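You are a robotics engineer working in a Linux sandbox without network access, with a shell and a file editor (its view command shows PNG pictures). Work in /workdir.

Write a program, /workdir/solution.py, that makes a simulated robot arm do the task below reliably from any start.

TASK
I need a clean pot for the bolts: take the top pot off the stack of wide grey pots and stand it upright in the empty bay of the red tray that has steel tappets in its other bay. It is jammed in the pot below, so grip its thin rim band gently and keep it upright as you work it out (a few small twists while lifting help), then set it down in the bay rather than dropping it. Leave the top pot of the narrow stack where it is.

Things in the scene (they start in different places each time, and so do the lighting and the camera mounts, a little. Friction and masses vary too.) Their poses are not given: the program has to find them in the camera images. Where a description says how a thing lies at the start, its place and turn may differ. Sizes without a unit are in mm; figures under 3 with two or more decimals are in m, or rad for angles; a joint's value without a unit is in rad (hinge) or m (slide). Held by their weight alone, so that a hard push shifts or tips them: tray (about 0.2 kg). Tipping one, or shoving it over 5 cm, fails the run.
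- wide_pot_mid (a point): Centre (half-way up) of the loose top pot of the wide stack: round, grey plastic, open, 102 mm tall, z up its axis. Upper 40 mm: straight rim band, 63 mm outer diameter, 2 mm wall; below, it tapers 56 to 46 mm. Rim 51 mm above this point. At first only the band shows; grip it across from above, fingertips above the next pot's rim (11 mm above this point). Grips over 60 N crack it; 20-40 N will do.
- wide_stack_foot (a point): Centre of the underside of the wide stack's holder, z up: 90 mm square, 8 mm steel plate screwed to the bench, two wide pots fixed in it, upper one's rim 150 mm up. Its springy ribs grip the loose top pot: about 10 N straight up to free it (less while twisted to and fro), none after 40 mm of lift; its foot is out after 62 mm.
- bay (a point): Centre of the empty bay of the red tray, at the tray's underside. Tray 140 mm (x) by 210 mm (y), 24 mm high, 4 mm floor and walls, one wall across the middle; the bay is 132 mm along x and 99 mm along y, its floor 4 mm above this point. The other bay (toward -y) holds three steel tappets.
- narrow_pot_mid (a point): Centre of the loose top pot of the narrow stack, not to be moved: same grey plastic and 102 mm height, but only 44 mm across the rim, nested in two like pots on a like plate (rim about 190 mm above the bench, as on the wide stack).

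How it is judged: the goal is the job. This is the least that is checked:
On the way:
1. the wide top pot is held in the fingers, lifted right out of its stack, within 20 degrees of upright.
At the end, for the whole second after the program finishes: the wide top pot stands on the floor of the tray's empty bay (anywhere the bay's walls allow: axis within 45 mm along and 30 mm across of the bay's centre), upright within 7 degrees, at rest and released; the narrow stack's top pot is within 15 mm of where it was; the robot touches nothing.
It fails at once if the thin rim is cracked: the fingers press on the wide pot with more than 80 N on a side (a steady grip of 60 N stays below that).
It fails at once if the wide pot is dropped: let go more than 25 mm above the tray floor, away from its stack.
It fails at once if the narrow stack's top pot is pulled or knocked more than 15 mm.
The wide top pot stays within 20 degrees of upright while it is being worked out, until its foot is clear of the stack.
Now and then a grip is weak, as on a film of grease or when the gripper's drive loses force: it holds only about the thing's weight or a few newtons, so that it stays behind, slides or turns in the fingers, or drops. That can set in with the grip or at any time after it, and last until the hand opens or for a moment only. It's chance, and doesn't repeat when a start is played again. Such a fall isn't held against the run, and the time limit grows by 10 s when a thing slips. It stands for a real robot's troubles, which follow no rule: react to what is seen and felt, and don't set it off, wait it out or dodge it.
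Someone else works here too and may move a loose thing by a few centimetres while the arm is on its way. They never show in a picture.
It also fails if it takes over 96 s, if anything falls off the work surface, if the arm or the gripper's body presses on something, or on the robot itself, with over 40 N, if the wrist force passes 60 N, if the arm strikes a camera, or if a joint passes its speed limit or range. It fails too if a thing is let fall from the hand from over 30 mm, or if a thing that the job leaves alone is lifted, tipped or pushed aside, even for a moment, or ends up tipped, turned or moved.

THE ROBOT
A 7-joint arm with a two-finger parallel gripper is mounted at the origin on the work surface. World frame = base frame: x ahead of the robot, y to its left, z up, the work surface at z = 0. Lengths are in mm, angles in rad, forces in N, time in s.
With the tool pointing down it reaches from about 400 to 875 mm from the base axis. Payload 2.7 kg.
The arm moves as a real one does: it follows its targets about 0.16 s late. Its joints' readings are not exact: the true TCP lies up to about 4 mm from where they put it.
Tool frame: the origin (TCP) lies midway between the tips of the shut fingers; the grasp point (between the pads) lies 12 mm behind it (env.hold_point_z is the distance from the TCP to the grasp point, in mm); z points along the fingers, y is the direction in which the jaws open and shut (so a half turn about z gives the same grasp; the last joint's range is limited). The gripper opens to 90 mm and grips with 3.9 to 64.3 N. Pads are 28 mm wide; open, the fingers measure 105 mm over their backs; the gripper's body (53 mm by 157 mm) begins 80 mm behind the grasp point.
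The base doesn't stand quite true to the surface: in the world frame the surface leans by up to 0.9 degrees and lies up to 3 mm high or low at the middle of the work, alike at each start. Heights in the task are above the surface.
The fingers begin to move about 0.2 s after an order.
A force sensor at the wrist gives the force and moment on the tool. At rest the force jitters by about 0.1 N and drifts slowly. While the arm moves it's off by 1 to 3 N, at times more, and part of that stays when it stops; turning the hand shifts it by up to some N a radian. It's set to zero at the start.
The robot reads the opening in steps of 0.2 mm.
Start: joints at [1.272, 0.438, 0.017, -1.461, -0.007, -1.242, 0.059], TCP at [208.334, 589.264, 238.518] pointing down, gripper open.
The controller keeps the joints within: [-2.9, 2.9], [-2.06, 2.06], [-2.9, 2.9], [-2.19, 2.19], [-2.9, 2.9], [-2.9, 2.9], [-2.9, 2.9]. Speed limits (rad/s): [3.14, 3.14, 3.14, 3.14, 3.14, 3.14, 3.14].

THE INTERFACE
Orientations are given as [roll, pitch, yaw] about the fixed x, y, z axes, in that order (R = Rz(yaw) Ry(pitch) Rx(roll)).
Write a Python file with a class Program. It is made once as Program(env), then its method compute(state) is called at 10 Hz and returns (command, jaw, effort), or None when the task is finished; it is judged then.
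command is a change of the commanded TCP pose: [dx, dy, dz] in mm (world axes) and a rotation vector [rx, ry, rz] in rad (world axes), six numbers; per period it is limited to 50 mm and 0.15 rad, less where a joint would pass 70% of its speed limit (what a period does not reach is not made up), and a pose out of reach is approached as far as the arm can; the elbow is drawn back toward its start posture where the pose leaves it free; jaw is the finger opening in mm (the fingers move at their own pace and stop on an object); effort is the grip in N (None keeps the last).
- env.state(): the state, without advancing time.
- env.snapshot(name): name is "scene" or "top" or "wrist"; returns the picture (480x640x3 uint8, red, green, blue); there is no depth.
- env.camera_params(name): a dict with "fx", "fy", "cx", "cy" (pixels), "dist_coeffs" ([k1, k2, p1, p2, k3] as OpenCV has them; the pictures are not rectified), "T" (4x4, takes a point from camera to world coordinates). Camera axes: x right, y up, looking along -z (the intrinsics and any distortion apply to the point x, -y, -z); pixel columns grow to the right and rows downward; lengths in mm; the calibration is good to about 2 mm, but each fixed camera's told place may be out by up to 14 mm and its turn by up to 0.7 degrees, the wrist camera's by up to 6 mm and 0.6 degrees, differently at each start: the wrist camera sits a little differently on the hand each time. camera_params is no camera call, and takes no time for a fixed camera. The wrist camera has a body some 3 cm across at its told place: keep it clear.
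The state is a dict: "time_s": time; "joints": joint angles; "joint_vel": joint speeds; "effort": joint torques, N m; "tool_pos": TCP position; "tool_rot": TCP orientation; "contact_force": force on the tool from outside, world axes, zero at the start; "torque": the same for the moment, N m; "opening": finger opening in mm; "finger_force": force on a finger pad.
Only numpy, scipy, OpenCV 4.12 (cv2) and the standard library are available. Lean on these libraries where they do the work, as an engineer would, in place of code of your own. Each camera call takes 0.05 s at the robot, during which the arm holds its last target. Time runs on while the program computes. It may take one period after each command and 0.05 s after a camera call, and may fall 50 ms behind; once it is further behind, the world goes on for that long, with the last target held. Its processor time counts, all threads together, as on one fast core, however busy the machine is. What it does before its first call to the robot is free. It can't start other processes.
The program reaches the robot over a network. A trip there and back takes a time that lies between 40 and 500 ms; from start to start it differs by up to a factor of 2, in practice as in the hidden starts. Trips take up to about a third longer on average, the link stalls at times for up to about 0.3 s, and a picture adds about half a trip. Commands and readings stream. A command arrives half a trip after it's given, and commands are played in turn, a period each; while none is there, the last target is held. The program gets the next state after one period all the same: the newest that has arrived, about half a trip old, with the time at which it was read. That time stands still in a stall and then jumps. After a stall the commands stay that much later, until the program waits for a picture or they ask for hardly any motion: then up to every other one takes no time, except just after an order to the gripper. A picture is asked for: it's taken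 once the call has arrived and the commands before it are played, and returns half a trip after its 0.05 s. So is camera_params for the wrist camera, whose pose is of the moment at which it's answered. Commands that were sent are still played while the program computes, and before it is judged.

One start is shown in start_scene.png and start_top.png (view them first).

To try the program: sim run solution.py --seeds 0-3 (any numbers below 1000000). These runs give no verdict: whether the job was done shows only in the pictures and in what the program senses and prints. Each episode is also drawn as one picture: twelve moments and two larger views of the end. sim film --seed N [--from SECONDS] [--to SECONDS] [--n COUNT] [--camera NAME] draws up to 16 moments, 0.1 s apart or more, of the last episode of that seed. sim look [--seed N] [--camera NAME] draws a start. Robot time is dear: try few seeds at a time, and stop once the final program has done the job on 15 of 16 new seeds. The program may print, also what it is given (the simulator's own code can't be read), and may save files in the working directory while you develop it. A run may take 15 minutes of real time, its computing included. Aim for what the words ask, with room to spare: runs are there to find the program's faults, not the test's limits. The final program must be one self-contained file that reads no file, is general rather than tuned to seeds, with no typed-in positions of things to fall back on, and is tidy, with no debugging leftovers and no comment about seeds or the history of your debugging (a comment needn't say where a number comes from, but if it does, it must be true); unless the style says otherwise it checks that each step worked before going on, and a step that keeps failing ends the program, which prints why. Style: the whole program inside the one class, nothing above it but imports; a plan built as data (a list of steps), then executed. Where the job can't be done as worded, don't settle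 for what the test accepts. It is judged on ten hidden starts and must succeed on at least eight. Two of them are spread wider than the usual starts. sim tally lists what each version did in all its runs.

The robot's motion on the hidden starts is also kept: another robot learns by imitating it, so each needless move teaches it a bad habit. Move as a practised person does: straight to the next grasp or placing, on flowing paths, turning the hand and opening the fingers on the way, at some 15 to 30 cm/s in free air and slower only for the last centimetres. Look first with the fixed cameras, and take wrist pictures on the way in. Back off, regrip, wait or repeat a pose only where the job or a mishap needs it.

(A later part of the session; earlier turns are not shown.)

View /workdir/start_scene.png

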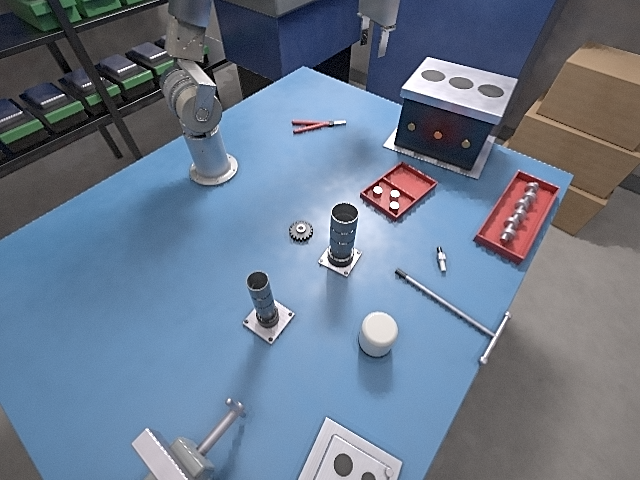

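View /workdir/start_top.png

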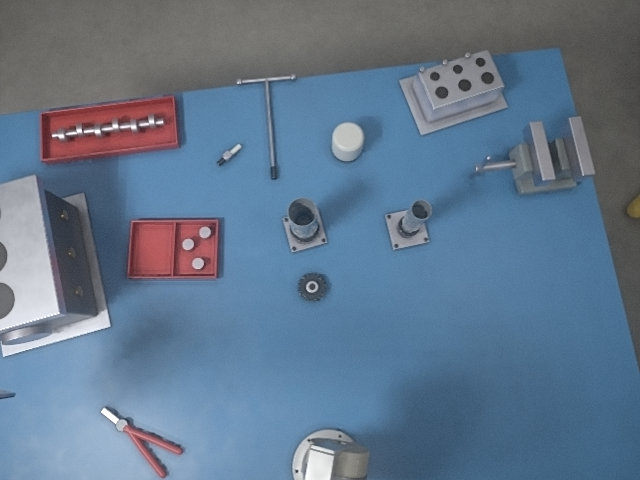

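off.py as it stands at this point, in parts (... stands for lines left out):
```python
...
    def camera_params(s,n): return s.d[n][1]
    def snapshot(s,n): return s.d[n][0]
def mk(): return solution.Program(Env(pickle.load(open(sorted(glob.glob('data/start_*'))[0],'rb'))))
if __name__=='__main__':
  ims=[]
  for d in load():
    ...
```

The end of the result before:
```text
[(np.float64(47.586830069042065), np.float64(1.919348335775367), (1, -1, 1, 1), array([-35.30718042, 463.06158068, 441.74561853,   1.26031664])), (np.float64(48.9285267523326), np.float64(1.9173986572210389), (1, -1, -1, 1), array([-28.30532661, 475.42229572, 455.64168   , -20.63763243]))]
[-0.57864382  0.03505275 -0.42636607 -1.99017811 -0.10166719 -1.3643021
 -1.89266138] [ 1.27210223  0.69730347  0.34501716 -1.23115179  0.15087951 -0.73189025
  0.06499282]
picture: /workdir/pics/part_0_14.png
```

```bash
cd /workdir; cat >> kin.py <<'E'
np.set_printoptions(precision=2,suppress=True)
for e,z,sg,x in sorted(best,key=lambda b:b[1])[:2]: print(e,z,sg,x)
sg=sorted(best,key=lambda b:b[1])[0][2]
R0=Rot.from_euler('z',Q[:,0]);R1=R0*Rot.from_euler('y',Q[:,1]);R1b=R1*Rot.from_euler('z',sg[0]*Q[:,2]);R2=R1b*Rot.from_euler('y',sg[1]*Q[:,3]);R2b=R2*Rot.from_euler('z',sg[2]*Q[:,4]);R3=R2b*Rot.from_euler('y',sg[3]*Q[:,5])
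A=np.concatenate([R.as_matrix()[:,:,[0,2]] for R in(R0,R1b,R2b,R3)],-1).reshape(-1,8)
x=np.linalg.lstsq(A,P.ravel(),rcond=None)[0];print(x,np.abs(A@x-P.ravel()).max())
E
python3 kin.py|tail -3
```

View /workdir/pics/part_0_14.png

```text
53.95991473177003 9.39352762241441e-16 (1, -1, 1, -1) [-1341.03   459.86   445.61 -1311.1 ]
303.16334858523453 0.012103437731148636 (-1, -1, -1, -1) [8210.73  807.73  265.04 8639.85]
[-118.41 -301.61   -8.7   507.6    10.33  437.57 -118.03 -230.08] 84.0889161002053
```

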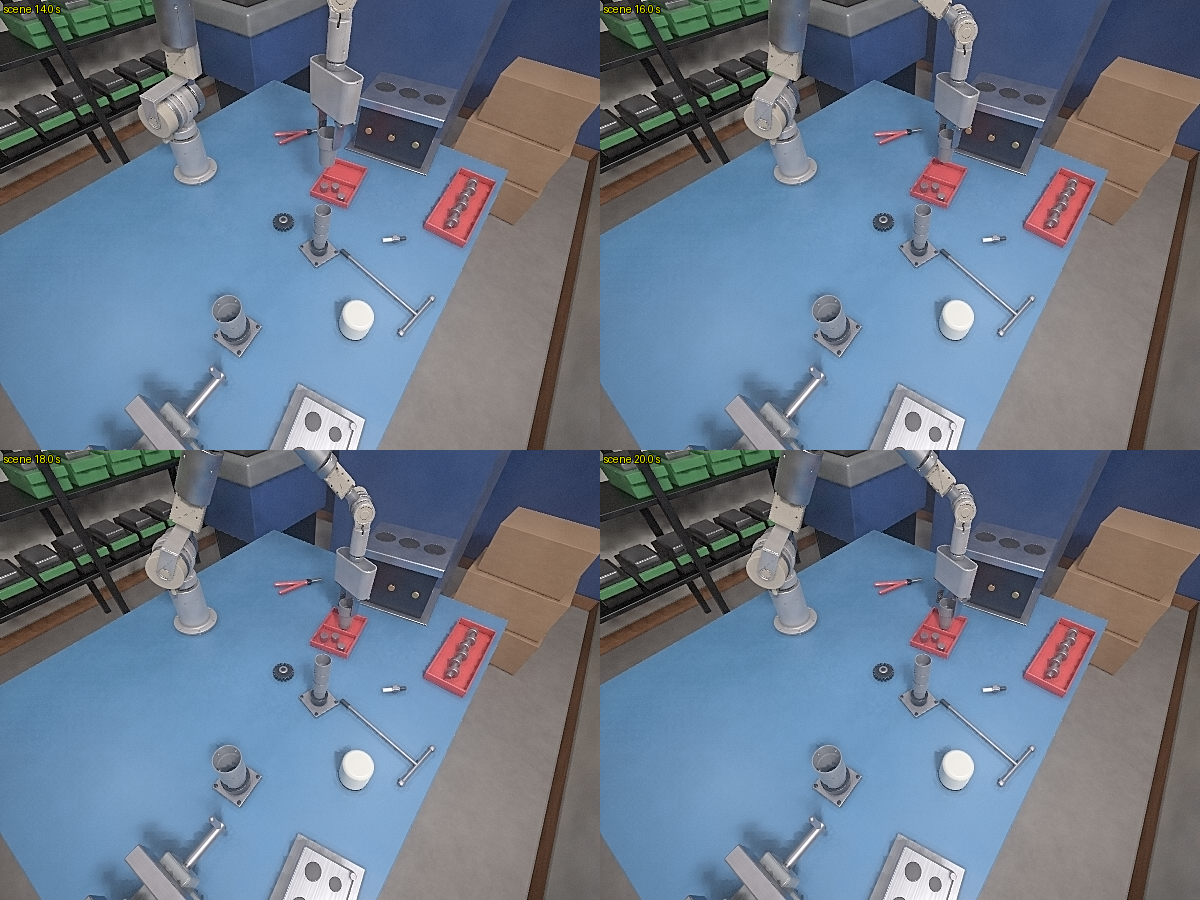

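```bash
cd /workdir; cat >> kin.py <<'E'
R4=Rot.from_euler('xyz',[s['tool_rot'] for s in S])
A=np.concatenate([R.as_matrix() for R in(R0,R1b,R2b,R3,R4)],-1).reshape(-1,15)
x=np.linalg.lstsq(A,P.ravel(),rcond=1e-9)[0];print(x.reshape(5,3),np.abs(A@x-P.ravel()).max())
print((R3.inv()*R4).as_rotvec()[::60],Q[::60,6])
A=np.concatenate([R.as_matrix() for R in(R0,R1,R1b,R2,R2b,R3,R4)],-1).reshape(-1,21)
x=np.linalg.lstsq(A,P.ravel(),rcond=1e-9)[0];print(x.reshape(7,3),np.abs(A@x-P.ravel()).max())
E
python3 kin.py|tail -n +6
```

```text
303.16334858523453 0.012103437731148636 (-1, -1, -1, -1) [8210.73  807.73  265.04 8639.85]
[-118.41 -301.61   -8.7   507.6    10.33  437.57 -118.03 -230.08] 84.0889161002053
[[  0.    70.7  258.78]
 [ -0.   -59.84 499.33]
 [  0.   -21.85 434.19]
 [ -0.   -21.85 165.84]
 [ -0.     0.   165.85]] 1.8189894035458565e-12
[[ 0.   -0.   -3.08]
 [-0.   -0.    2.07]
 [-0.    0.   -3.09]
 [ 0.    0.    2.33]
 [ 0.   -0.    1.26]
 [ 0.    0.    1.33]] [ 0.06 -1.07  0.05 -0.81 -1.88 -1.81]
[[  0.    35.35 258.78]
 [ -0.    35.35 249.67]
 [ -0.   -29.92 249.66]
 [  0.   -29.92 217.09]
 [ -0.   -21.85 217.1 ]
 [  0.   -21.85 165.84]
 [  0.     0.   165.85]] 1.4779288903810084e-12
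```

```bash
cd /workdir; cp solution.py v1.py; cat > solution.py <<'E'
from collections import deque

import cv2
import numpy as np
from scipy.ndimage import map_coordinates
from scipy.optimize import least_squares, minimize
from scipy.spatial import ConvexHull
from scipy.spatial.transform import Rotation, Slerp


class Program:
    """Takes the top pot off the wide stack and stands it in the tray's empty bay.

    A plan is a list of steps. A step yields one command per period and checks its own result. It
    may return the name of a plan to go on with; if it fails it raises Mishap, which names the plan
    that mends it. Lengths are in mm, angles in rad, forces in N, times in s. A pot's pose is the
    centre of its mouth and its axis, which points from foot to mouth.
    """

    UNSTACK = ["approach_stack", "sight_rim", "grip_rim", "work_out"]
    PICK_UP = ["approach_pot", "sight_pot", "grip_pot"]
    PLACE = ["carry", "sight_bay", "set_down", "release", "confirm"]
    PLANS = {
        "job": ["survey"] + UNSTACK + PLACE,
        "regrip": ["let_go"] + UNSTACK + PLACE,
        "replace": ["lift_off"] + PLACE,
        "fetch": ["let_go", "stand_back", "find_pot"] + PICK_UP + PLACE,
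        "turn round": ["lay_aside", "release"] + PICK_UP + PLACE,
        "done": [],
    }
    MAX_MISHAPS = 4
    UP = np.array([0.0, 0.0, 1.0])

    # The things.
    POT_HEIGHT, POT_RADIUS, POT_WALL, BAND = 102.0, 31.5, 2.0, 40.0
    WAIST_RADIUS, FOOT_RADIUS, NARROW_RADIUS = 28.0, 23.0, 22.0
    STACK_RIM, HOLDER_RIM, PLATE_HALF, PLATE_TOP = 190.0, 150.0, 45.0, 8.0
    TRAY_HALF, TRAY_HEIGHT, TRAY_FLOOR = np.array([70.0, 105.0]), 24.0, 4.0
    BAY_HALF, BAY_OFFSET = np.array([66.0, 49.5]), 51.5

    # The robot. HAND covers fingers, body, camera and wrist with balls (x, y, z, radius; tool frame).
    SHOULDER, UPPER_ARM, FOREARM, WRIST_TO_TCP, REACH = 259.0, 499.0, 434.0, 332.0, (430.0, 875.0)
    OPEN, PAD_HALF, PAD_LENGTH = 90.0, 12.5, 48.0
    HAND = np.array([(x, y, z, 6) for x in (-8, 8) for y in (-45, 45) for z in (-6, -30, -60)]
                    + [(0, y, z, 30) for y in (-52, -18, 18, 52) for z in (-120, -160, -195)]
                    + [(80, 0, -180, 15), (0, 0, -260, 45), (0, 0, -330, 55)], float)
    GRIP_DEPTH, GRIP_FORCE, SOFT_FORCE, MAX_HAND_TILT = 26.0, 32.0, 8.0, 1.1

    # The motion.
    PERIOD, FAST, NEAR, CREEP, TURN_RATE, CRUISE_HEIGHT = 0.1, 260.0, 110.0, 6.0, 0.9, 280.0
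    SMOOTHING = np.array([1.0, 2.0, 3.0, 2.0, 1.0]) / 9.0

    # The map of the bench, in the top camera's reckoning: cell size and the cells' coordinates.
    CELL = 2.0
    MAP = np.stack(np.meshgrid(np.arange(200.0, 920.0, CELL), np.arange(-700.0, 700.0, CELL),
                               indexing="ij"), -1)

    class Mishap(Exception):
        """A step did not work; `repair` names the plan to go on with, if there is one."""

        def __init__(self, why, repair=None):
            super().__init__(why)
            self.repair = repair

    # ---------------------------------------------------------------- running the plan

    def __init__(self, env):
        cv2.setNumThreads(1)
        self.env = env
        self.state = env.state()
        self.pos, self.rot = self.home = self.sent = self._measured_pose()
        self.recent = deque([self.sent] * len(self.SMOOTHING), maxlen=len(self.SMOOTHING))
        self.jaw, self.effort = self.OPEN, self.GRIP_FORCE
        told = env.camera_params("wrist")
        self.wrist = dict(told, T=np.linalg.inv(self._hand_frame()) @ told["T"])
        self.calibrated = False
        self.map_shift = np.zeros(2)  # from the map to the wrist camera's reckoning
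        self.surface = 0.0            # height of the bench
        self.held = None              # the pot's pose in the tool frame, while it is gripped
        self.forces = []              # (TCP height, upward force), as read since the list was cleared
        self.commands = self._execute()

    def compute(self, state):
        self.state = state
        self.forces.append((state["tool_pos"][2], state["contact_force"][2]))
        return next(self.commands, None)

    def _execute(self):
        plan, mishaps = deque(self.PLANS["job"]), 0
        while plan:
            step = plan.popleft()
            try:
                sequel = yield from getattr(self, step)() or ()
            except self.Mishap as mishap:
                sequel, mishaps = mishap.repair, mishaps + 1
                if sequel is None or mishaps > self.MAX_MISHAPS:
                    print(f"Giving up at {step}: {mishap}.")
                    return
                print(f"At {step}: {mishap}; next plan: {sequel}.")
            if sequel:
                plan = deque(self.PLANS[sequel])
        print(f"Done after {self.state['time_s']:.1f} s: the pot stands in the bay.")

    # ---------------------------------------------------------------- the job's steps

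    def survey(self):
        """Find both stacks, the tray and whatever else is in the way with the fixed cameras."""
        self.first_top, scene = self._look("top"), self._look("scene")
        self.wide, self.narrow = self._find_stacks(self.first_top, scene)
        self.tray = self._find_tray(self.first_top) or self._find_tray(scene)
        if self.tray is None:
            raise self.Mishap("the tray is not in view", "job")
        self.obstacles = self._map_obstacles(self.first_top)
        self.rim = np.r_[self.wide, self.STACK_RIM]

    def approach_stack(self):
        """Go to just above the wide stack, high enough to see a pot that slipped and sits proud."""
        if self.calibrated:
            yield from self._travel(self.rim + 75 * self.UP, self.home[1])
        else:
            yield from self._travel(self.rim + 45 * self.UP, self.home[1], self.CRUISE_HEIGHT)

    def sight_rim(self):
        """Measure the top pot's rim with the wrist camera."""
        first = not self.calibrated
        view = yield from self._wrist_view()
        rim = self._fit_rim(view, self.rim, 45, (-20, 12) if first else (-40, 44))
        if rim is None or rim[2] < self.rim[2] - 25:
            raise self.Mishap("no loose pot is to be seen on the wide stack", "fetch")
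        if first:
            self.rim, self.map_shift, self.surface = rim, rim[:2] - self.wide, rim[2] - self.STACK_RIM
        self.pot = rim, self.UP

    def grip_rim(self):
        """Come down round the rim band and close on it."""
        grasp = self.pot[0] - self.GRIP_DEPTH * self.UP
        yield from self._move(grasp + (self.GRIP_DEPTH + 15) * self.UP, self.NEAR)
        yield from self._close_at(grasp, 2 * self.POT_RADIUS - 4, "regrip")

    def work_out(self):
        """Lift with a few small twists until the ribs let go, then on until the foot is out."""
        base, rot = self.pos, self.rot
        self.forces.clear()
        for lift, twist, seconds in [(7, 0.12, 0.3), (19, -0.12, 0.4), (32, 0.12, 0.4), (46, 0, 0.3),
                                     (100, 0, 0.5)]:
            yield from self._move(base + lift * self.UP, rot=Rotation.from_rotvec(twist * self.UP) * rot,
                                  seconds=seconds)
        pulls = [-force for height, force in self.forces if 5 < height - base[2] < 20]
        if not pulls or min(pulls) < 4:
            # The ribs' pull was not felt: stay until the readings show whether the pot came along.
            yield from self._wait_for(lambda: self.state["tool_pos"][2] > base[2] + 85, 2)

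    def carry(self):
        """Take the pot, upright, to just above the bay."""
        rot = self._plan_placing()[1]
        yield from self._travel(self._landing(rot) + 70 * self.UP, rot)

    def sight_bay(self):
        """Measure the tray, which may have been moved, and how the pot now sits in the hand."""
        view = yield from self._wrist_view()
        self.held = self._fit_held(view["image"])
        found = self._fit_tray(view)
        if found is None:
            self.tray = self._find_tray(self._look("scene")) or self.tray
            raise self.Mishap("the tray is not under the hand", "replace")
        self.tray, self.surface = found

    def set_down(self):
        """Lower the pot until the floor bears it. The eased grip yields rather than presses."""
        rot = self._plan_placing()[1]
        landing = self._landing(rot)
        unloaded = self.state["contact_force"][2]
        self.forces.clear()
        yield from self._move(landing + 38 * self.UP, self.NEAR, rot)
        self.effort = self.SOFT_FORCE
        yield from self._move(landing + 1.5 * self.UP, self.NEAR)
        yield from self._flush()
        while self.state["contact_force"][2] < unloaded + 4 or self.state["tool_pos"][2] > landing[2] + 30:
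            if self.state["tool_pos"][2] < landing[2] - 6:
                return  # Well past the floor without a push: the pot has slid down on to it.
            yield from self._move(self.pos - self.CREEP * self.PERIOD * self.UP, self.CREEP)
        touch = [height for height, force in self.forces if force > unloaded + 8]
        if touch and touch[0] > landing[2] + 12:
            raise self.Mishap("the pot met something above the bay's floor", "replace")

    def release(self):
        """Open the hand and draw it up clear of the pot."""
        yield from self._open()
        yield from self._move(self.pos + 60 * self.UP, 160)
        yield from self._move(self.pos + 15 * self.UP, self.NEAR)

    def confirm(self):
        """See that the pot stands on the bay's floor."""
        view = yield from self._wrist_view()
        rim = self._fit_rim(view, self._bay() + self.POT_HEIGHT * self.UP, 45, (-8, 8))
        if rim is None or not self._in_bay(rim):
            raise self.Mishap("the pot is not standing in the bay", "fetch")

    # ---------------------------------------------------------------- steps that mend a mishap

    def lift_off(self):
        """Firm up the grip and take the pot off whatever it met."""
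        self.effort = self.GRIP_FORCE
        yield from self._move(self.pos + 30 * self.UP, self.NEAR)

    def let_go(self):
        """Free the hand. Shut fingers may be inside the pot's mouth, so they rise before they open."""
        if self.state["opening"] < 40 and self.pos[2] < self.HOLDER_RIM:
            yield from self._move(np.r_[self.pos[:2], self.HOLDER_RIM], self.NEAR)
            yield from self._flush()
        self.held, self.jaw = None, self.OPEN

    def stand_back(self):
        """Go back to the start pose, out of the fixed cameras' way."""
        yield from self._travel(*self.home, self.CRUISE_HEIGHT)
        yield from self._flush()

    def find_pot(self):
        """The fallen pot is the largest grey patch that was not in the first top picture."""
        top = self._look("top")
        self.tray = self._find_tray(top) or self.tray
        before, now = (cv2.blur(self._overhead(view, self.POT_RADIUS), (3, 3)) for view in (self.first_top, top))
        new = (cv2.absdiff(before, now).max(2) > 15) & ~self._is_bench(now) & (self._redness(now) < 0.15)
        eye = top["T"][:3, 3]
        holder = eye[:2] + (self.wide - eye[:2]) * (eye[2] - self.POT_RADIUS) / (eye[2] - self.HOLDER_RIM - 20)
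        new &= (np.linalg.norm(self.MAP - holder, axis=2) > 50) & (np.linalg.norm(self.MAP, axis=2) > 280)
        share = cv2.GaussianBlur(new.astype(np.float32), (0, 0), 25 / self.CELL)
        if share.max() < 0.25:
            raise self.Mishap("the pot is not to be seen on the bench", "regrip")
        self.spot = self.MAP[np.unravel_index(share.argmax(), share.shape)] + self.map_shift

    def approach_pot(self):
        """Go above the fallen pot, as low as its neighbours allow."""
        goal, rot = np.r_[self.spot, self.HOLDER_RIM], self.home[1]
        goal[2] = max(goal[2], self._least_heights(goal[None], Rotation.concatenate([rot]))[0])
        yield from self._travel(goal, rot, self.CRUISE_HEIGHT)

    def sight_pot(self):
        """Measure whether and how the fallen pot stands or lies."""
        view = yield from self._wrist_view()
        rim = self._fit_rim(view, np.r_[self.spot, self.surface + self.POT_HEIGHT], 50, (-8, 12))
        self.pot = self._fit_lying(view) if rim is None else (rim, self.UP)
        if self.pot is None:
            raise self.Mishap("the fallen pot could not be made out", "fetch")
        return "done" if rim is not None and self._in_bay(rim) else None

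    def grip_pot(self):
        """Pick the fallen pot up, if possible at an angle that lets the hand stand it upright."""
        cost, grasp, rot = self._plan_grasp(*self.pot)
        if cost >= 1000:
            raise self.Mishap("the fallen pot lies where the hand cannot get at it")
        yield from self._travel(grasp + 60 * self.UP, rot)
        yield from self._close_at(grasp, 2 * self.FOOT_RADIUS, "fetch")
        yield from self._move(grasp + 90 * self.UP, self.NEAR)
        return "turn round" if self._plan_placing()[0] >= 1000 else None

    def lay_aside(self):
        """Lay the pot down on bare bench, turned so that it can be gripped at a better angle."""
        room = self.obstacles[0][2].clip(0, 130) - 0.1 * np.linalg.norm(self.MAP - self.pos[:2], axis=2)
        room[np.abs(np.linalg.norm(self.MAP, axis=2) - 520) > 80] = -np.inf
        self.spot = self.MAP[np.unravel_index(room.argmax(), room.shape)] + self.map_shift
        options = []
        for axis in self._lying_axes(12):
            mouth = np.r_[self.spot + axis[:2] * self.POT_HEIGHT / 2, self.surface + self.POT_RADIUS + 4]
            side = self.rot.apply([0, 1, 0])
            sense = np.sign(np.cross(self.UP, self.rot.apply(self.held[1])) @ side)
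            rot = Rotation.align_vectors([axis, sense * np.cross(self.UP, axis)], [self.held[1], [0, 1, 0]])[0]
            goal = mouth - rot.apply(self.held[0])
            cost = self._pose_costs(goal[None], Rotation.concatenate([rot]))[0]
            options.append((cost + self._plan_grasp(mouth, axis)[0], goal, rot))
        cost, goal, rot = min(options, key=lambda option: option[0])
        if cost >= 1000:
            raise self.Mishap("there is no room to turn the pot round")
        yield from self._travel(goal + 40 * self.UP, rot)
        self.effort = self.SOFT_FORCE
        yield from self._move(goal, self.NEAR / 2)
        yield from self._flush()

    # ---------------------------------------------------------------- moving

    def _measured_pose(self):
        return np.array(self.state["tool_pos"], float), Rotation.from_euler("xyz", self.state["tool_rot"])

    def _hand_frame(self):
        pos, rot = self._measured_pose()
        return np.vstack([np.c_[rot.as_matrix(), pos], [0, 0, 0, 1]])

    def _tick(self):
        """One period. The target is a moving average of the set points, which rounds every corner."""
        self.recent.append((self.pos, self.rot))
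        pos = self.SMOOTHING @ np.array([p for p, _ in self.recent])
        rot = Rotation.concatenate([r for _, r in self.recent]).mean(self.SMOOTHING)
        command = np.r_[pos - self.sent[0], (rot * self.sent[1].inv()).as_rotvec()]
        self.sent = pos, rot
        yield command, self.jaw, self.effort
        self._check_grip()

    def _check_grip(self):
        if self.held is not None and self.state["opening"] < 40:
            self.held = None
            at_stack = np.linalg.norm(self.state["tool_pos"][:2] - self.rim[:2]) < 40
            raise self.Mishap("the pot slipped out of the fingers", "regrip" if at_stack else "fetch")

    def _flush(self):
        """Let the target catch up with the set point."""
        for _ in self.SMOOTHING[1:]:
            yield from self._tick()

    def _wait_for(self, condition, seconds):
        for _ in range(round(seconds / self.PERIOD)):
            if condition():
                return True
            yield from self._tick()
        return condition()

    def _move(self, path, speed=FAST, rot=None, seconds=None):
        """Run the set point to a point, or along several, turning evenly to `rot` on the way."""
        path = np.vstack([self.pos, path])
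        rot = self.rot if rot is None else rot
        run = self._run_lengths(path)
        seconds = seconds or max(run[-1] / speed, (rot * self.rot.inv()).magnitude() / self.TURN_RATE)
        turn = Slerp([0, 1], Rotation.concatenate([self.rot, rot]))
        for share in np.linspace(0, 1, max(1, round(seconds / self.PERIOD)) + 1)[1:]:
            self.pos = np.array([np.interp(share * run[-1], run, axis) for axis in path.T])
            self.rot = turn(share)
            yield from self._tick()

    @staticmethod
    def _run_lengths(path):
        return np.r_[0, np.cumsum(np.linalg.norm(np.diff(path, axis=0), axis=1) + 1e-6)]

    def _travel(self, goal, rot, cruise=0.0):
        """One arc over the obstacles to the goal, bowed away from the base if need be, slowing at the end.

        But for its two ends, the arc also stays above the height `cruise`.
        """
        share = np.linspace(0, 1, 61)
        path = self.pos + share[:, None] * (goal - self.pos)
        outward = path[30, :2] / np.linalg.norm(path[30, :2])
        inner = min(self.REACH[0], np.hypot(*self.pos[:2]), np.hypot(*goal[:2])) - 10
        while np.hypot(*path[:, :2].T).min() < inner:
            path[:, :2] += 5 * np.sin(np.pi * share)[:, None] * outward
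        turn = Slerp([0, 1], Rotation.concatenate([self.rot, rot]))
        least = self._least_heights(path, turn(share))
        between = np.linalg.norm(path[:, None, :2] - path[[0, -1], :2], axis=2).min(1) > 60
        path[1:-1, 2] = np.max([path[:, 2], least, cruise * between], axis=0)[1:-1]
        profile = np.vstack([np.c_[share, path[:, 2]], [0.5, -1000]])
        path[:, 2] = np.interp(share, *profile[np.sort(ConvexHull(profile).vertices)[:-1]].T)
        run = self._run_lengths(path)
        slow_from = max(run[-1] - 22, run[-1] / 2)
        last = [np.interp(slow_from, run, axis) for axis in path.T]
        yield from self._move(np.vstack([path[run < slow_from], last]), self.FAST, rot)
        yield from self._move(goal, self.NEAR)

    def _close_at(self, grasp, least_opening, repair):
        """Sink to the grasp with the fingers drawing in, close, and check that they hold the pot."""
        self.jaw = 2 * self.POT_RADIUS + 18
        yield from self._move(grasp, self.NEAR)
        yield from self._flush()
        # The arm stops just short of its target; with the target there too it doesn't bear down on the pot.
        self.pos = grasp + self.UP
        self.jaw, self.effort = 0.0, self.GRIP_FORCE
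        widest = 2 * self.POT_RADIUS + 4
        yield from self._wait_for(lambda: self.state["opening"] < least_opening or (
            self.state["opening"] < widest and self.state["finger_force"] > 2), 2.5)
        if not least_opening < self.state["opening"] < widest:
            opening = self.state["opening"]
            yield from self._open()
            raise self.Mishap(f"the fingers closed to {opening:.0f} mm", repair)
        self.held = self.rot.inv().apply(self.pot[0] - self.pos), self.rot.inv().apply(self.pot[1])

    def _open(self):
        self.held, self.jaw = None, self.OPEN
        if not (yield from self._wait_for(lambda: self.state["opening"] > 2 * self.POT_RADIUS + 2, 4)):
            raise self.Mishap("the fingers do not open")

    # ---------------------------------------------------------------- choosing poses

    @staticmethod
    def _turned(points, yaw):
        c, s = np.cos(yaw), np.sin(yaw)
        return np.asarray(points, float) @ np.array([[c, s], [-s, c]])

    @staticmethod
    def _rectangle(half, count=1):
        """A closed line round a centred rectangle, in `count` pieces to a side."""
        corners = np.array([[1, 1], [-1, 1], [-1, -1], [1, -1], [1, 1]]) * half
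        return np.vstack([np.linspace(a, b, count, endpoint=False) for a, b in zip(corners, corners[1:])]
                         + [corners[0]])

    @staticmethod
    def _lattice(*axes):
        return np.stack(np.meshgrid(*axes, indexing="ij"), -1).reshape(-1, len(axes))

    def _lying_axes(self, count):
        """Axes of a pot that lies on its side on the bench, in evenly spread headings."""
        headings = np.linspace(0, 2 * np.pi, count, endpoint=False)
        rise = np.arctan2(self.POT_RADIUS - self.FOOT_RADIUS, self.POT_HEIGHT - self.BAND)
        return np.c_[np.cos(headings) * np.cos(rise), np.sin(headings) * np.cos(rise), np.full(count, np.sin(rise))]

    def _bay(self):
        """The middle of the empty bay's floor."""
        centre, yaw = self.tray
        return np.r_[centre + self.map_shift + self._turned([0, self.BAY_OFFSET], yaw),
                     self.surface + self.TRAY_FLOOR]

    def _in_bay(self, rim):
        offset = rim - self.POT_HEIGHT * self.UP - self._bay()
        inside = np.abs(self._turned(offset[:2], -self.tray[1])) < self.BAY_HALF - self.FOOT_RADIUS + 3
        return inside.all() and abs(offset[2]) < 12

    def _landing(self, rot):
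        """Where the TCP is when the hand, turned to `rot`, has the pot's foot in the middle of the bay."""
        mouth, axis = self.held
        return self._bay() - rot.apply(mouth - self.POT_HEIGHT * axis)

    def _plan_placing(self):
        """Cost and rotation of the best hand pose that stands the held pot in the bay."""
        axis, upright = self.rot.apply(self.held[1]), self.rot
        if axis[2] < np.cos(0.06):
            upright = Rotation.align_vectors(self.UP, axis)[0] * self.rot
        rots = Rotation.from_rotvec(np.outer(np.arange(-30, 31) * 0.1, self.UP)) * upright
        costs = self._pose_costs(self._landing(rots), rots)
        too_flat = -upright.apply(self.UP)[2] < np.cos(self.MAX_HAND_TILT)
        return costs.min() + 1000 * too_flat, rots[costs.argmin()]

    def _plan_grasp(self, mouth, axis):
        """Cost, TCP position and rotation of the best grasp of a pot that stands or lies on the bench."""
        if axis[2] > 0.9:
            options = [(self.GRIP_DEPTH - 10, 0, yaw, 0) for yaw in np.arange(-3, 3.1, 0.25)]
        else:
            heading = np.arctan2(axis[1], axis[0])
            options = [(along, sense * lean, heading + turn, 10 * (along > self.BAND) + 6 * abs(lean - 0.75))
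                       for along in (20, 58) for lean in np.arange(-0.6, 0.95, 0.15)
                       for sense, turn in [(1, 0), (-1, np.pi)]]
        along, pitch, yaw, costs = np.array(options).T
        rots = Rotation.from_euler("xyz", np.c_[np.full(len(yaw), np.pi), pitch, yaw])
        grasps = mouth - np.outer(along, axis) + 10 * rots.apply(self.UP)
        needs_turning = -rots.apply(self.UP) @ axis < np.cos(self.MAX_HAND_TILT)
        costs = costs + self._pose_costs(grasps, rots) + 40 * needs_turning
        return costs.min(), grasps[costs.argmin()], rots[costs.argmin()]

    def _pose_costs(self, points, rots):
        """Costs of hand poses: for turning, for lack of room, and 1000 for each collision or joint limit."""
        turns = (rots * self.rot.inv()).as_rotvec()
        costs = 7 * np.linalg.norm(turns, axis=1)
        balls = points[:, None] + np.einsum("nij,bj->nbi", rots.as_matrix(), self.HAND[:, :3])
        for height, margin, gap in self._gaps(balls):
            above = balls[..., 2] - height
            room = np.where((gap > 0) & (above > 0), np.hypot(gap, above), np.maximum(gap, above))
            room = (room - self.HAND[:, 3]).min(1)
            costs += (margin - room).clip(0) + 1000 * (room < margin - 22)
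        wrist = points - self.WRIST_TO_TCP * rots.apply(self.UP) - self.SHOULDER * self.UP
        span = np.linalg.norm(wrist, axis=1)
        fold = (self.FOREARM ** 2 + span ** 2 - self.UPPER_ARM ** 2) / (2 * self.FOREARM * span)
        forearm = Rotation.from_euler("ZY", np.c_[np.arctan2(wrist[:, 1], wrist[:, 0]),
                                                  np.arccos(wrist[:, 2] / span) + np.arccos(fold.clip(-1, 1))])
        costs += 1000 * ((span < self.REACH[0]) | (span > self.REACH[1] + 20))
        for share in (0.25, 0.5, 0.75, 1):
            joints = forearm.inv() * Rotation.from_rotvec(share * turns) * self.rot
            swivel, bend, spin = (joints * Rotation.from_euler("z", np.pi)).as_euler("ZYZ").T
            costs += 1000 * ((np.abs(swivel) > 1.6) | (bend < 0.35) | (bend > 1.95) | (np.abs(spin) > 2.55))
        return costs

    def _gaps(self, balls):
        """For each kind of obstacle: its height, the room wanted, and the points' level distance from it."""
        on_map = balls[..., :2] - self.map_shift
        cells = np.moveaxis((on_map - self.MAP[0, 0]) / self.CELL, -1, 0)
        for height, margin, distance in self.obstacles:
            yield self.surface + height, margin, map_coordinates(distance, cells, order=1, mode="nearest")
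        for centre, radius, height in [(self.wide, self.POT_RADIUS, self.HOLDER_RIM),
                                       (self.narrow, self.NARROW_RADIUS, self.STACK_RIM)]:
            yield self.surface + height, 24, np.linalg.norm(on_map - centre, axis=-1) - radius
        local = self._turned(on_map - self.tray[0], -self.tray[1])
        outside = (np.abs(local) - self.TRAY_HALF).max(-1)
        in_bay = (self.BAY_HALF - np.abs(local - [0, self.BAY_OFFSET])).min(-1)
        yield self.surface + self.TRAY_HEIGHT + 2, 18, np.maximum(outside, in_bay)

    def _least_heights(self, path, rots):
        """TCP heights at which hand and pot pass well above whatever is near the path."""
        shape = self.HAND
        if self.held is not None:
            mouth, axis = self.held
            shape = np.vstack([shape] + [np.r_[mouth - along * axis, self.POT_RADIUS] for along in (20, 72)])
        offsets = np.einsum("nij,bj->nbi", rots.as_matrix(), shape[:, :3])
        return np.max([np.where(gap < shape[:, 3] + 40, height + 32 + shape[:, 3] - offsets[..., 2], 0).max(1)
                       for height, _, gap in self._gaps(path[:, None] + offsets)], axis=0)

    # ---------------------------------------------------------------- cameras

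    def _look(self, name):
        return dict(self.env.camera_params(name), image=self.env.snapshot(name))

    def _wrist_view(self):
        """Come to rest and take a wrist picture. The first one also calibrates the camera's mount."""
        yield from self._flush()
        for _ in range(2):
            yield from self._tick()
        image = self.env.snapshot("wrist")
        self.state = self.env.state()
        self._check_grip()
        if not self.calibrated:
            self.wrist["T"], self.calibrated = self._fit_mount(dict(self.wrist, image=image)), True
        return dict(self.wrist, T=self._hand_frame() @ self.wrist["T"], image=image)

    @staticmethod
    def _project(view, points):
        """Pixels of points of any array shape; the lenses distort radially only."""
        local = (points - view["T"][:3, 3]) @ view["T"][:3, :3]
        plane = local[..., :2] / local[..., 2:] * [-1, 1]
        r2 = plane[..., :1] ** 2 + plane[..., 1:] ** 2
        k1, k2, _, _, k3 = view["dist_coeffs"]
        return (plane * (1 + r2 * (k1 + r2 * (k2 + r2 * k3))) * [view["fx"], view["fy"]]
                + [view["cx"], view["cy"]])

    @staticmethod
    def _unproject(view, pixels, z):
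        """Where the pixels' rays meet the level plane at height z."""
        matrix = np.array([[view["fx"], 0, view["cx"]], [0, view["fy"], view["cy"]], [0, 0, 1]])
        plane = cv2.undistortPoints(pixels[:, None], matrix, np.asarray(view["dist_coeffs"]))[:, 0]
        rays = np.c_[plane * [1, -1], -np.ones(len(plane))] @ view["T"][:3, :3].T
        return view["T"][:2, 3] + rays[:, :2] * (z - view["T"][2, 3]) / rays[:, 2:]

    @staticmethod
    def _at_height(xy, z):
        return np.concatenate([xy, np.full(xy.shape[:-1] + (1,), z)], -1)

    def _overhead(self, view, z, grid=MAP):
        """The picture as seen on the level plane at height z."""
        pixels = self._project(view, self._at_height(grid, z)).astype(np.float32)
        return cv2.remap(view["image"], pixels, None, cv2.INTER_LINEAR, borderMode=cv2.BORDER_REPLICATE)

    @staticmethod
    def _redness(image):
        red, green, blue = np.moveaxis(image.astype(np.float32), -1, 0)
        return (red - np.maximum(green, blue)) / (red + 20)

    @staticmethod
    def _is_bench(image):
        red, _, blue = np.moveaxis(image.astype(np.float32), -1, 0)
        return blue - red > 0.15 * blue

    # ---------------------------------------------------------------- edges

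    @staticmethod
    def _edges(image, blur):
        """Edge field: the direction as a doubled angle, the length rising from 0 to 1 with contrast."""
        smooth = cv2.GaussianBlur(np.log(image.astype(np.float32) + 20), (0, 0), blur)
        gx, gy = cv2.Sobel(smooth, -1, 1, 0, scale=1 / 8), cv2.Sobel(smooth, -1, 0, 1, scale=1 / 8)
        xx, yy, xy = (np.einsum("ijk,ijk->ij", a, b) for a, b in [(gx, gx), (gy, gy), (gx, gy)])
        size = np.sqrt(xx + yy) + 1e-6
        return np.dstack([xx - yy, 2 * xy]) / (size * (size + 0.04 / blur))[..., None]

    @staticmethod
    def _along(edges, lines, visible=1.0):
        """How well edges follow polylines of pixels, shaped (..., line, point, 2): from -1 to 1."""
        middle, step = (lines[..., 1:, :] + lines[..., :-1, :]) / 2, np.diff(lines, axis=-2)
        seen = cv2.remap(edges, middle.reshape(-1, np.prod(middle.shape[-3:-1]), 2).astype(np.float32), None,
                         cv2.INTER_LINEAR).reshape(middle.shape)
        du, dv = step[..., 0], step[..., 1]
        length = np.hypot(du, dv) + 1e-6
        match = (seen[..., 0] * (dv * dv - du * du) - seen[..., 1] * 2 * du * dv) / length
        return (match * visible).sum((-2, -1)) / (length * visible).sum((-2, -1))

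    @staticmethod
    def _climb(score, start, step):
        """The value and the place of a score's nearest maximum."""
        simplex = np.vstack([start, start + step * np.eye(len(start))])
        best = minimize(lambda x: -score(x), start, method="Nelder-Mead",
                        options=dict(initial_simplex=simplex, xatol=0.05, fatol=1e-3, maxfev=250))
        return -best.fun, best.x

    @staticmethod
    def _ring_score(edges, radius):
        """For every cell, how well edges follow a circle of that radius (in cells) about it."""
        reach = int(radius) + 4
        rows, cols = np.mgrid[-reach:reach + 1, -reach:reach + 1]
        weight = np.exp(-0.5 * (np.hypot(rows, cols) - radius) ** 2)
        weight /= weight.sum()
        doubled = 2 * np.arctan2(rows, cols)
        return (cv2.filter2D(edges[..., 0], -1, weight * np.cos(doubled))
                + cv2.filter2D(edges[..., 1], -1, weight * np.sin(doubled)))

    def _pot_score(self, view, edges, mouths, axes):
        """How well edges follow the visible outline of the pot in each of the given poses."""
        to_eye = view["T"][:3, 3] - mouths
        ahead = (to_eye * axes).sum(1)
        near = to_eye - ahead[:, None] * axes
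        aside = np.linalg.norm(near, axis=1)
        near /= aside[:, None]
        frames = np.stack([near, np.cross(axes, near), axes], 1)
        share = np.linspace(0, 1, 9)
        front, back, flank = (share - 0.5) * np.pi, (share + 0.5) * np.pi, np.full(9, np.pi / 2 - 0.15)
        outer, inner, foot = self.POT_RADIUS, self.POT_RADIUS - self.POT_WALL, self.FOOT_RADIUS
        cone = (self.WAIST_RADIUS + share * (foot - self.WAIST_RADIUS),
                self.BAND + share * (self.POT_HEIGHT - self.BAND))
        into, beside, under = ahead > 20, aside > 1.5 * outer, ahead < -self.POT_HEIGHT
        parts = [(front, outer, 0, into | beside), (back, outer, 0, into), (front, inner, 0, into),
                 (back, inner, 0, into), (front, outer, self.BAND, beside), (front, foot, self.POT_HEIGHT, beside),
                 (back, foot, self.POT_HEIGHT, under)]
        for angle in (flank, -flank):
            parts += [(angle, outer, share * self.BAND, beside), (angle, *cone, beside)]
        lines = np.array([np.c_[radius * np.cos(angle), radius * np.sin(angle), -depth * np.ones(9)]
                          for angle, radius, depth, _ in parts])
        pixels = self._project(view, mouths[:, None, None] + lines @ frames[:, None])
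        return self._along(edges, pixels, np.stack([part[3] for part in parts], 1)[..., None] + 1e-6)

    # ---------------------------------------------------------------- finding things from afar

    def _find_stacks(self, top, scene):
        """A stack is a ring at rim height in both pictures, above a square plate."""
        rims = [self._edges(self._overhead(view, self.STACK_RIM), 0.7) for view in (top, scene)]
        plate_edges = self._edges(top["image"], 0.8)
        plates = np.array([self._turned(self._rectangle(self.PLATE_HALF, 8), yaw) + shift
                           for yaw in np.arange(0, np.pi / 2, 0.1)
                           for shift in self._lattice([-3, 0, 3], [-3, 0, 3])])[:, None]
        free = np.linalg.norm(self.MAP, axis=2) < self.REACH[1]
        found = []
        for name, radius in [("wide", self.POT_RADIUS), ("narrow", self.NARROW_RADIUS)]:
            above, aside = (self._ring_score(e, (radius - 1) / self.CELL).clip(0) for e in rims)
            score = above * cv2.dilate(aside, np.ones((45, 45))) * free
            candidates = []
            for _ in range(6):
                cell = np.unravel_index(score.argmax(), score.shape)
                outline = self._project(top, self._at_height(self.MAP[cell] + plates, self.PLATE_TOP))
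                candidates.append((score[cell] * self._along(plate_edges, outline).max(), self.MAP[cell]))
                cv2.circle(score, (int(cell[1]), int(cell[0])), 10, 0, -1)
            quality, centre = max(candidates, key=lambda candidate: candidate[0])
            if quality < 0.03:
                raise self.Mishap(f"the {name} stack is not in view", "job")
            found.append(centre)
            free &= np.linalg.norm(self.MAP - centre, axis=2) > 2 * self.PLATE_HALF - 10
        return found

    def _find_tray(self, view):
        """The red rectangle of the tray's size: its centre, and its yaw with the barer bay toward +y."""
        image = self._overhead(view, self.TRAY_HEIGHT)
        red = (self._redness(image) > 0.15).astype(np.uint8)
        joined = cv2.morphologyEx(red, cv2.MORPH_CLOSE, np.ones((3, 3)))
        floor = self._lattice(np.arange(-56, 57, 4), np.arange(-36, 37, 4)) + [0, self.BAY_OFFSET]
        for contour in cv2.findContours(joined, cv2.RETR_EXTERNAL, cv2.CHAIN_APPROX_SIMPLE)[0]:
            corners = cv2.boxPoints(cv2.minAreaRect(contour))[:, ::-1] * self.CELL + self.MAP[0, 0]
            short, long = sorted(np.diff(corners[:3], axis=0), key=np.linalg.norm)
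            if np.abs(np.linalg.norm([short, long], axis=1) / self.TRAY_HALF / 2 - 1).max() > 0.18:
                continue
            centre, yaw = corners.mean(0), np.arctan2(-long[0], long[1])
            cells = [(centre + self._turned(floor, yaw + turn) - self.MAP[0, 0]) / self.CELL for turn in (0, np.pi)]
            bare = [map_coordinates(red, bay.T, order=0).mean() for bay in cells]
            return centre, yaw + np.pi * np.argmax(bare)
        return None

    def _map_obstacles(self, top):
        """Flat, thick and bulky things: the height taken for them, the room wanted, and a distance map."""
        image = self._overhead(top, 0)
        flat = cv2.morphologyEx((~self._is_bench(image)).astype(np.uint8), cv2.MORPH_OPEN, np.ones((3, 3)))
        solid = cv2.morphologyEx(flat & (self._redness(image) < 0.15), cv2.MORPH_OPEN, np.ones((7, 7)))
        eye = top["T"][:3, 3]
        for centre in (self.wide, self.narrow):
            ends = np.array([centre, eye[:2] + (centre - eye[:2]) * eye[2] / (eye[2] - self.STACK_RIM)])
            foot, head = ((ends - self.MAP[0, 0]) / self.CELL)[:, ::-1].astype(int).tolist()
            cv2.line(solid, foot, head, 0, int(3 * self.PLATE_HALF / self.CELL))
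        thick = cv2.morphologyEx(solid, cv2.MORPH_OPEN, cv2.getStructuringElement(cv2.MORPH_ELLIPSE, (25, 25)))
        _, labels, stats, _ = cv2.connectedComponentsWithStats(solid)
        extent = stats[:, [cv2.CC_STAT_WIDTH, cv2.CC_STAT_HEIGHT]].max(1) * self.CELL
        bulky = solid & (extent > 220)[labels]

        def distance(mask):
            outside, inside = (cv2.distanceTransform(m, cv2.DIST_L2, 5).clip(0, 500) for m in (1 - mask, mask))
            return (outside - inside) * self.CELL

        return [(12, 8, distance(flat)), (95, 15, distance(thick)), (240, 12, distance(bulky))]

    # ---------------------------------------------------------------- measuring with the wrist camera

    def _fit_mount(self, view):
        """Correct the wrist camera's pose on the hand so that the open pads lie where it sees them."""
        corners = [([self.PAD_HALF, 0], [-self.PAD_HALF, 0]),
                   ([-self.PAD_HALF, 0], [-self.PAD_HALF, -0.85 * self.PAD_LENGTH])]
        pads = np.array([np.insert(np.linspace(a, b, 13), 1, side * self.state["opening"] / 2, axis=1)
                         for side in (-1, 1) for a, b in corners])
        shifts = self._lattice(*[np.arange(-10, 10.1, 1.0)] * 2, np.arange(-8, 10.1, 2.0))
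        coarse = self._along(self._edges(view["image"], 1.5), self._project(view, pads - shifts[:, None, None]))
        edges = self._edges(view["image"], 1.0)

        def mount(x):
            pose = view["T"].copy()
            pose[:3, :3] = Rotation.from_rotvec(x[3:] / 200).as_matrix() @ pose[:3, :3]
            pose[:3, 3] += x[:3]
            return pose

        def score(x):
            return self._along(edges, self._project(dict(view, T=mount(x)), pads)) - 0.003 * x[3:] @ x[3:]

        quality, best = self._climb(score, np.r_[shifts[coarse.argmax()], 0, 0, 0], 0.7)
        return mount(best) if quality > 0.25 else view["T"]

    def _fit_rim(self, view, guess, sideways, rises):
        """Centre of a wide pot's level rim near a guess and within a range of heights above it, or None."""
        angles = np.linspace(0, 2 * np.pi, 49)
        circle = np.c_[np.cos(angles), np.sin(angles), 0 * angles]
        rings = np.array([circle * self.POT_RADIUS, circle * (self.POT_RADIUS - self.POT_WALL)])
        eye = view["T"][:3, 3]
        offsets = np.arange(-sideways - 40.0, sideways + 41.0)
        grid = guess[:2] + self._lattice(offsets, offsets).reshape(len(offsets), -1, 2)
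        level = self._edges(self._overhead(view, guess[2], grid), 0.8)
        starts = []
        for rise in np.arange(rises[0], rises[1] + 1, 4.0):
            scale = (eye[2] - guess[2]) / (eye[2] - guess[2] - rise)
            score = self._ring_score(level, (self.POT_RADIUS - 1) * scale)[40:-40, 40:-40]
            cell = np.unravel_index(score.argmax(), score.shape)
            starts.append((score[cell], eye + (np.r_[grid[40:-40, 40:-40][cell], guess[2]] - eye) / scale))
        edges = self._edges(view["image"], 1.0)
        steps = np.array([[1, 0, 0], [0, 1, 0], 4 * (guess - eye) / (guess - eye)[2]])
        fits = []
        for _, start in sorted(starts, key=lambda s: -s[0])[:4]:
            quality, x = self._climb(lambda x: self._along(edges, self._project(view, rings + start + x @ steps)),
                                     np.zeros(3), 0.5)
            fits.append((quality, start + x @ steps))
        quality, centre = max(fits, key=lambda fit: fit[0])
        return centre if quality > 0.35 else None

    def _fit_pot(self, view, poses, starts, step):
        """Quality and pose of the pot that fits best; `poses` turns rows of parameters into poses."""
        coarse = self._pot_score(view, self._edges(view["image"], 2.5), *poses(starts))
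        edges = self._edges(view["image"], 1.2)
        quality, x = max((self._climb(lambda x: self._pot_score(view, edges, *poses(x[None]))[0], start, step)
                          for start in starts[np.argsort(-coarse)[:3]]), key=lambda fit: fit[0])
        return quality, tuple(part[0] for part in poses(x[None]))

    def _fit_held(self, image):
        """The pot's pose in the hand, where it may have slid along or turned between the pads."""
        mouth, axis = self.held
        pivot = np.array([0, 0, -self.GRIP_DEPTH / 2])

        def poses(x):
            turn = Rotation.from_rotvec(np.outer(x[:, 2] / 30, [0, 1, 0]))
            return pivot + turn.apply(mouth - pivot + np.outer(x[:, 1], axis)
                                      + np.outer(x[:, 0], np.cross([0, 1, 0], axis))), turn.apply(axis)

        starts = self._lattice(np.arange(-9, 10, 3.0), np.arange(-24, 25, 3.0), np.arange(-15, 16, 3.0))
        quality, pose = self._fit_pot(dict(self.wrist, image=image), poses, starts, 1.5)
        return pose if quality > 0.25 else self.held

    def _fit_lying(self, view):
        """The pose of a pot that lies near self.spot, on the bench or across the tray's walls, or None."""
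        def poses(x):
            heading, rise = x[:, 3] / 40, x[:, 4] / 40
            axes = np.c_[np.cos(heading) * np.cos(rise), np.sin(heading) * np.cos(rise), np.sin(rise)]
            return np.c_[self.spot + x[:, :2], self.surface + 3 * x[:, 2]] + axes * self.POT_HEIGHT / 2, axes

        across = np.arange(-32, 33, 4.0)
        starts = self._lattice(across, across, [10, 16], 40 * np.arange(0, 2 * np.pi, 0.16), [4])
        quality, pose = self._fit_pot(view, poses, starts, 2.0)
        return pose if quality > 0.25 else None

    def _fit_tray(self, view):
        """Fit the tray's outline where red meets bench: its pose on the map and the bench's height, or None."""
        image = cv2.GaussianBlur(view["image"], (0, 0), 0.8)
        redness = self._redness(image)
        red = cv2.morphologyEx((redness > 0.03).astype(np.uint8), cv2.MORPH_OPEN, np.ones((3, 3)))
        near_red, near_bench = (cv2.dilate(mask.astype(np.uint8), np.ones((7, 7)))
                                for mask in (redness > 0.2, self._is_bench(image)))
        border = (red - cv2.erode(red, np.ones((3, 3)))) & near_red & near_bench
        pixels = np.argwhere(border)[::3, ::-1].astype(float)
        if len(pixels) < 50:
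            return None
        points = self._unproject(view, pixels[::2], self.surface + self.TRAY_HEIGHT)
        shifts = self._lattice(*[np.arange(-70, 71, 5.0)] * 2)
        starts = []
        for yaw in self.tray[1] + np.arange(-4, 5) * 0.08:
            centres = self.tray[0] + self.map_shift + shifts
            off = (np.abs(self._turned(points, -yaw) - self._turned(centres, -yaw)[:, None]) - self.TRAY_HALF).max(-1)
            votes = (1 - np.abs(off) / 8).clip(0).sum(1)
            starts.append((votes.max(), np.r_[centres[votes.argmax()], 100 * yaw, self.surface]))

        def misfit(x):
            outline = x[:2] + self._turned(self._rectangle(self.TRAY_HALF), x[2] / 100)
            box = np.vstack([self._at_height(outline, x[3] + z) for z in (0, self.TRAY_HEIGHT)])
            sides = ConvexHull(self._project(view, box)).equations
            return (pixels @ sides[:, :2].T + sides[:, 2]).max(1) - 0.7

        x = max(starts, key=lambda start: start[0])[1]
        for scale in (3, 0.7):
            x = least_squares(lambda x: np.r_[misfit(x), 0.3 * (x[3] - self.surface)], x, loss="cauchy",
                              f_scale=scale, max_nfev=20).x
        if (np.abs(misfit(x)) < 2).sum() < 50 or abs(x[3] - self.surface) > 20:
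            return None
        return (x[:2] - self.map_shift, x[2] / 100), x[3]
E
python3 - <<'E'
s=open('tail.py').read()
s=s.replace("set(sum(_P.REPAIRS.values(),_P.JOB))","set(sum(_P.PLANS.values(),[]))")
s=s.replace("    def compute(s,st):","""    def _fit_pot(s,*a):
        r=super()._fit_pot(*a); print('%.1f'%s.state['time_s'],s.stepname,'pot q=%.2f'%r[0],r[1],'held',s.held); return r
    def _landing(s,rot):
        r=super()._landing(rot)
        if rot.single: s.landing=r
        return r
    def _plan_placing(s):
        r=super()._plan_placing(); print('placing %.0f'%r[0],r[1].as_euler('xyz')); return r
    def _plan_grasp(s,*a):
        r=super()._plan_grasp(*a)
        if s.stepname=='grip_pot': print('grasp %.0f'%r[0],r[1],r[2].as_euler('xyz'))
        return r
    def compute(s,st):""")
s=s.replace("s.views.append((s.stepname,'wrist',v,s.state))","s.views.append((s.stepname,'wrist',v,s.state,{k:getattr(s,k,None) for k in('held','spot','surface','tray','rim')}))")
s=s.replace("if isinstance(v,(np.ndarray,float)) or k in('tray','wrist')","if isinstance(v,(np.ndarray,float)) or k in('tray','wrist','pot')")
open('tail.py','w').write(s)
s=open('off.py').read().split("if __name__")[0]
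open('off.py','w').write(s)
E
mv data/run_* data/old/; cat > t1.py <<'E'
from off import *
P=solution.Program
cl=P._climb;Q=[]
def c2(*a):
    r=cl(*a);Q.append(r[0]);return r
P._climb=staticmethod(c2)
rng=np.random.default_rng(0)
for f in sorted(glob.glob('data/old/run_*')):
    d=pickle.load(open(f,'rb'));p=mk();A=d['attrs'];V={(v[0],v[1]):v for v in d['views']}
    p._look=lambda n:V['survey',n][2]
    t=time.time();p.survey();t0=time.time()-t;tray0=p.tray
    v=V['sight_rim','mount'];p.state=v[3];Q.clear();M=p._fit_mount(v[2]);qm=Q[-1]
    p.wrist=A['wrist'];p.map_shift=A['map_shift'];p.surface=A['rim'][2]-190
    Q.clear();r=p._fit_rim(V['sight_rim','wrist'][2],p.rim,45,(-20,12));q1=max(Q)
    Q.clear();r2=p._fit_rim(V['confirm','wrist'][2],p._bay()+[0,0,102],45,(-8,8));q2=max(Q)
    v=V['sight_bay','wrist'][2];p.held=(np.array([0,0,-26.]),np.array([0,0,-1.]));Q.clear();t=time.time();h=p._fit_held(v['image']);t1=time.time()-t
    t=time.time();b=p._fit_tray(v);t2=time.time()-t;bad=0
    for k in range(8):
        p.tray=(tray0[0]+rng.uniform(-45,45,2),tray0[1]+rng.uniform(-.25,.25));x=p._fit_tray(v)
        bad+= x is None or np.abs(x[0][0]-b[0][0]).max()>2
    p.tray=tray0;t=time.time();c,rot=p._plan_placing();t3=time.time()-t
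    print(f[-12:-4],'dM',(M-A['wrist']['T'])[:3,3],'q %.2f %.2f %.2f held %.2f'%(qm,q1,q2,max(Q)),h[0],'%.1fdeg'%(h[1][0]*57),'old %.1f'%(A['hang'][2]+102),'tray',b[0][0]-A['tray'][0],'%.1f'%(b[1]+4-A['floor']),'bad',bad,'cost %.0f yaw %.2f'%(c,rot.as_euler('xyz')[2]),'t %.2f %.2f %.2f %.2f'%(t0,t1,t2,t3))
for d in load():
    p=mk();p._look=lambda n:dict(d[n][1],image=d[n][0]);p.survey();p.held=(np.array([0,0,-26.]),np.array([0,0,-1.]));c,rot=p._plan_placing();print(p.wide,p.narrow,p._bay(),c,rot.as_euler('xyz'),p._find_tray(p._look('scene')))
E
python3 t1.py
```

```text
17602809 dM [ 0.   -0.02  0.  ] q 0.82 0.65 0.77 held 0.52 [ -3.57   0.   -21.13] 13.8deg old 30.5 tray [-0.33 -0.96] -2.8 bad 0 cost 0 yaw 1.23 t 0.23 0.10 0.10 0.00
17603800 dM [-0.15  0.01  0.03] q 0.73 0.73 0.75 held 0.59 [  0.23   0.   -32.05] 0.7deg old 30.1 tray [-0.3  -0.96] -3.1 bad 0 cost 0 yaw 1.23 t 0.19 0.09 0.06 0.00
17609662 dM [ 0.42 -0.25 -0.2 ] q 0.77 0.73 0.77 held 0.62 [  1.98   0.   -29.83] 0.7deg old 27.6 tray [-0.33 -0.98] -3.2 bad 0 cost 0 yaw 1.23 t 0.19 0.09 0.06 0.00
17788441 dM [ 0.47 -0.04  0.79] q 0.76 0.75 0.82 held 0.55 [ -1.18   0.   -36.85] 1.0deg old 34.4 tray [-0.05 -0.16] -0.5 bad 0 cost 0 yaw 1.23 t 0.20 0.09 0.09 0.00
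17789632 dM [0.26 0.44 0.24] q 0.66 0.70 0.75 held 0.46 [ -2.81   0.   -25.9 ] 0.2deg old 27.8 tray [-0.04 -0.16] -0.6 bad 0 cost 0 yaw 1.23 t 0.20 0.09 0.09 0.00
17792093 dM [-0.21 -0.19  0.33] q 0.72 0.65 0.76 held 0.51 [ -0.56   0.   -35.85] 1.4deg old 30.9 tray [-0.06 -0.15] -0.4 bad 0 cost 0 yaw 1.23 t 0.20 0.08 0.08 0.00
17793642 dM [-0.08 -0.09 -0.09] q 0.80 0.69 0.73 held 0.47 [  1.16   0.   -33.45] 1.0deg old 31.6 tray [-0.06 -0.16] -0.5 bad 0 cost 0 yaw 1.23 t 0.20 0.09 0.06 0.00
17811723 dM [ 0.02 -0.02 -0.03] q 0.84 0.72 0.74 held 0.49 [  0.63   0.   -35.54] 0.8deg old 32.9 tray [-0.07 -0.16] -0.5 bad 0 cost 0 yaw 1.23 t 0.20 0.09 0.06 0.00
17814929 dM [-0.22  0.36 -0.12] q 0.74 0.70 0.75 held 0.55 [  1.94   0.   -31.62] 0.8deg old 31.4 tray [ 0.01 -0.17] -0.5 bad 0 cost 0 yaw 1.23 t 0.20 0.08 0.08 0.00
17817138 dM [-0.31 -0.19 -0.05] q 0.76 0.76 0.75 held 0.55 [  0.66   0.   -30.57] 0.7deg old 28.7 tray [-0.07 -0.15] -0.5 bad 0 cost 0 yaw 1.23 t 0.20 0.09 0.07 0.00
17818443 dM [-0.3   0.2  -0.16] q 0.79 0.75 0.78 held 0.59 [ -0.49   0.   -36.52] 0.1deg old 33.8 tray [-0.08 -0.13] -0.2 bad 0 cost 0 yaw 1.23 t 0.20 0.10 0.08 0.00
17837976 dM [ 0.07  0.02 -0.02] q 0.74 0.69 0.72 held 0.51 [ -0.04   0.   -30.65] 1.1deg old 29.6 tray [-0.04 -0.16] -0.4 bad 0 cost 0 yaw 1.23 t 0.19 0.09 0.08 0.00
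17840247 dM [-0.08  0.17 -0.03] q 0.78 0.70 0.72 held 0.41 [  1.78   0.   -33.05] 2.5deg old 32.8 tray [-0.05 -0.15] -0.3 bad 0 cost 0 yaw 1.23 t 0.20 0.09 0.08 0.00
[632. 334.] [ 446. -252.] [564.4  -37.75   4.  ] 0.0 [-3.14  0.    1.23] (array([540.42, -83.88]), np.float64(-0.19739555984988075))
[ 572. -228.] [576.  54.] [388.17 219.67   4.  ] 0.0 [-3.14  0.    1.23] (array([421.09, 138.92]), np.float64(0.22923195785910935))
[462. 320.] [576.   0.] [ 450.12 -284.55    4.  ] 0.0 [-3.14  0.    1.23] (array([ 422.76, -335.94]), np.float64(-0.244978628049186))
[ 552. -410.] [584. -52.] [489.92 373.16   4.  ] 0.0 [-3.14  0.    1.23] (array([497.17, 317.36]), np.float64(0.046120952144823486))
[586. 126.] [438. 234.] [ 472.31 -176.83    4.  ] 0.0 [-3.14  0.    1.23] (array([ 474.75, -235.11]), np.float64(-0.10308163090358007))
[ 524. -350.] [478. 290.] [475.66  64.73   4.  ] 0.0 [-3.14  0.    1.23] (array([485.06,  14.01]), np.float64(0.16183744833829725))
[526.  68.] [556. 324.] [ 463.6  -289.62    4.  ] 0.0 [-3.14  0.    1.23] (array([ 468.27, -334.78]), np.float64(-0.05449140375091178))
[ 374. -258.] [544. 298.] [505.95 -21.3    4.  ] 0.0 [-3.14  0.    1.23] (array([531.8 , -78.22]), np.float64(0.13943995156372604))
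[416. 238.] [602.  42.] [ 507.71 -120.24    4.  ] 0.0 [-3.14  0.    1.23] (array([ 498.76, -164.68]), np.float64(-0.1418971258118455))
[590. 232.] [624.   0.] [ 457.2  -208.62    4.  ] 0.0 [-3.14  0.    1.23] (array([ 447.69, -260.81]), np.float64(0.13970873915599966))
[576. 306.] [626. -24.] [ 542.66 -153.94    4.  ] 0.0 [-3.14  0.    1.23] (array([ 543.44, -197.23]), np.float64(-0.18311078268014866))
[ 494. -308.] [408. 350.] [470.35 -62.76   4.  ] 0.0 [-3.14  0.    1.23] (array([ 469.29, -126.07]), np.float64(-0.22679878754678587))
```

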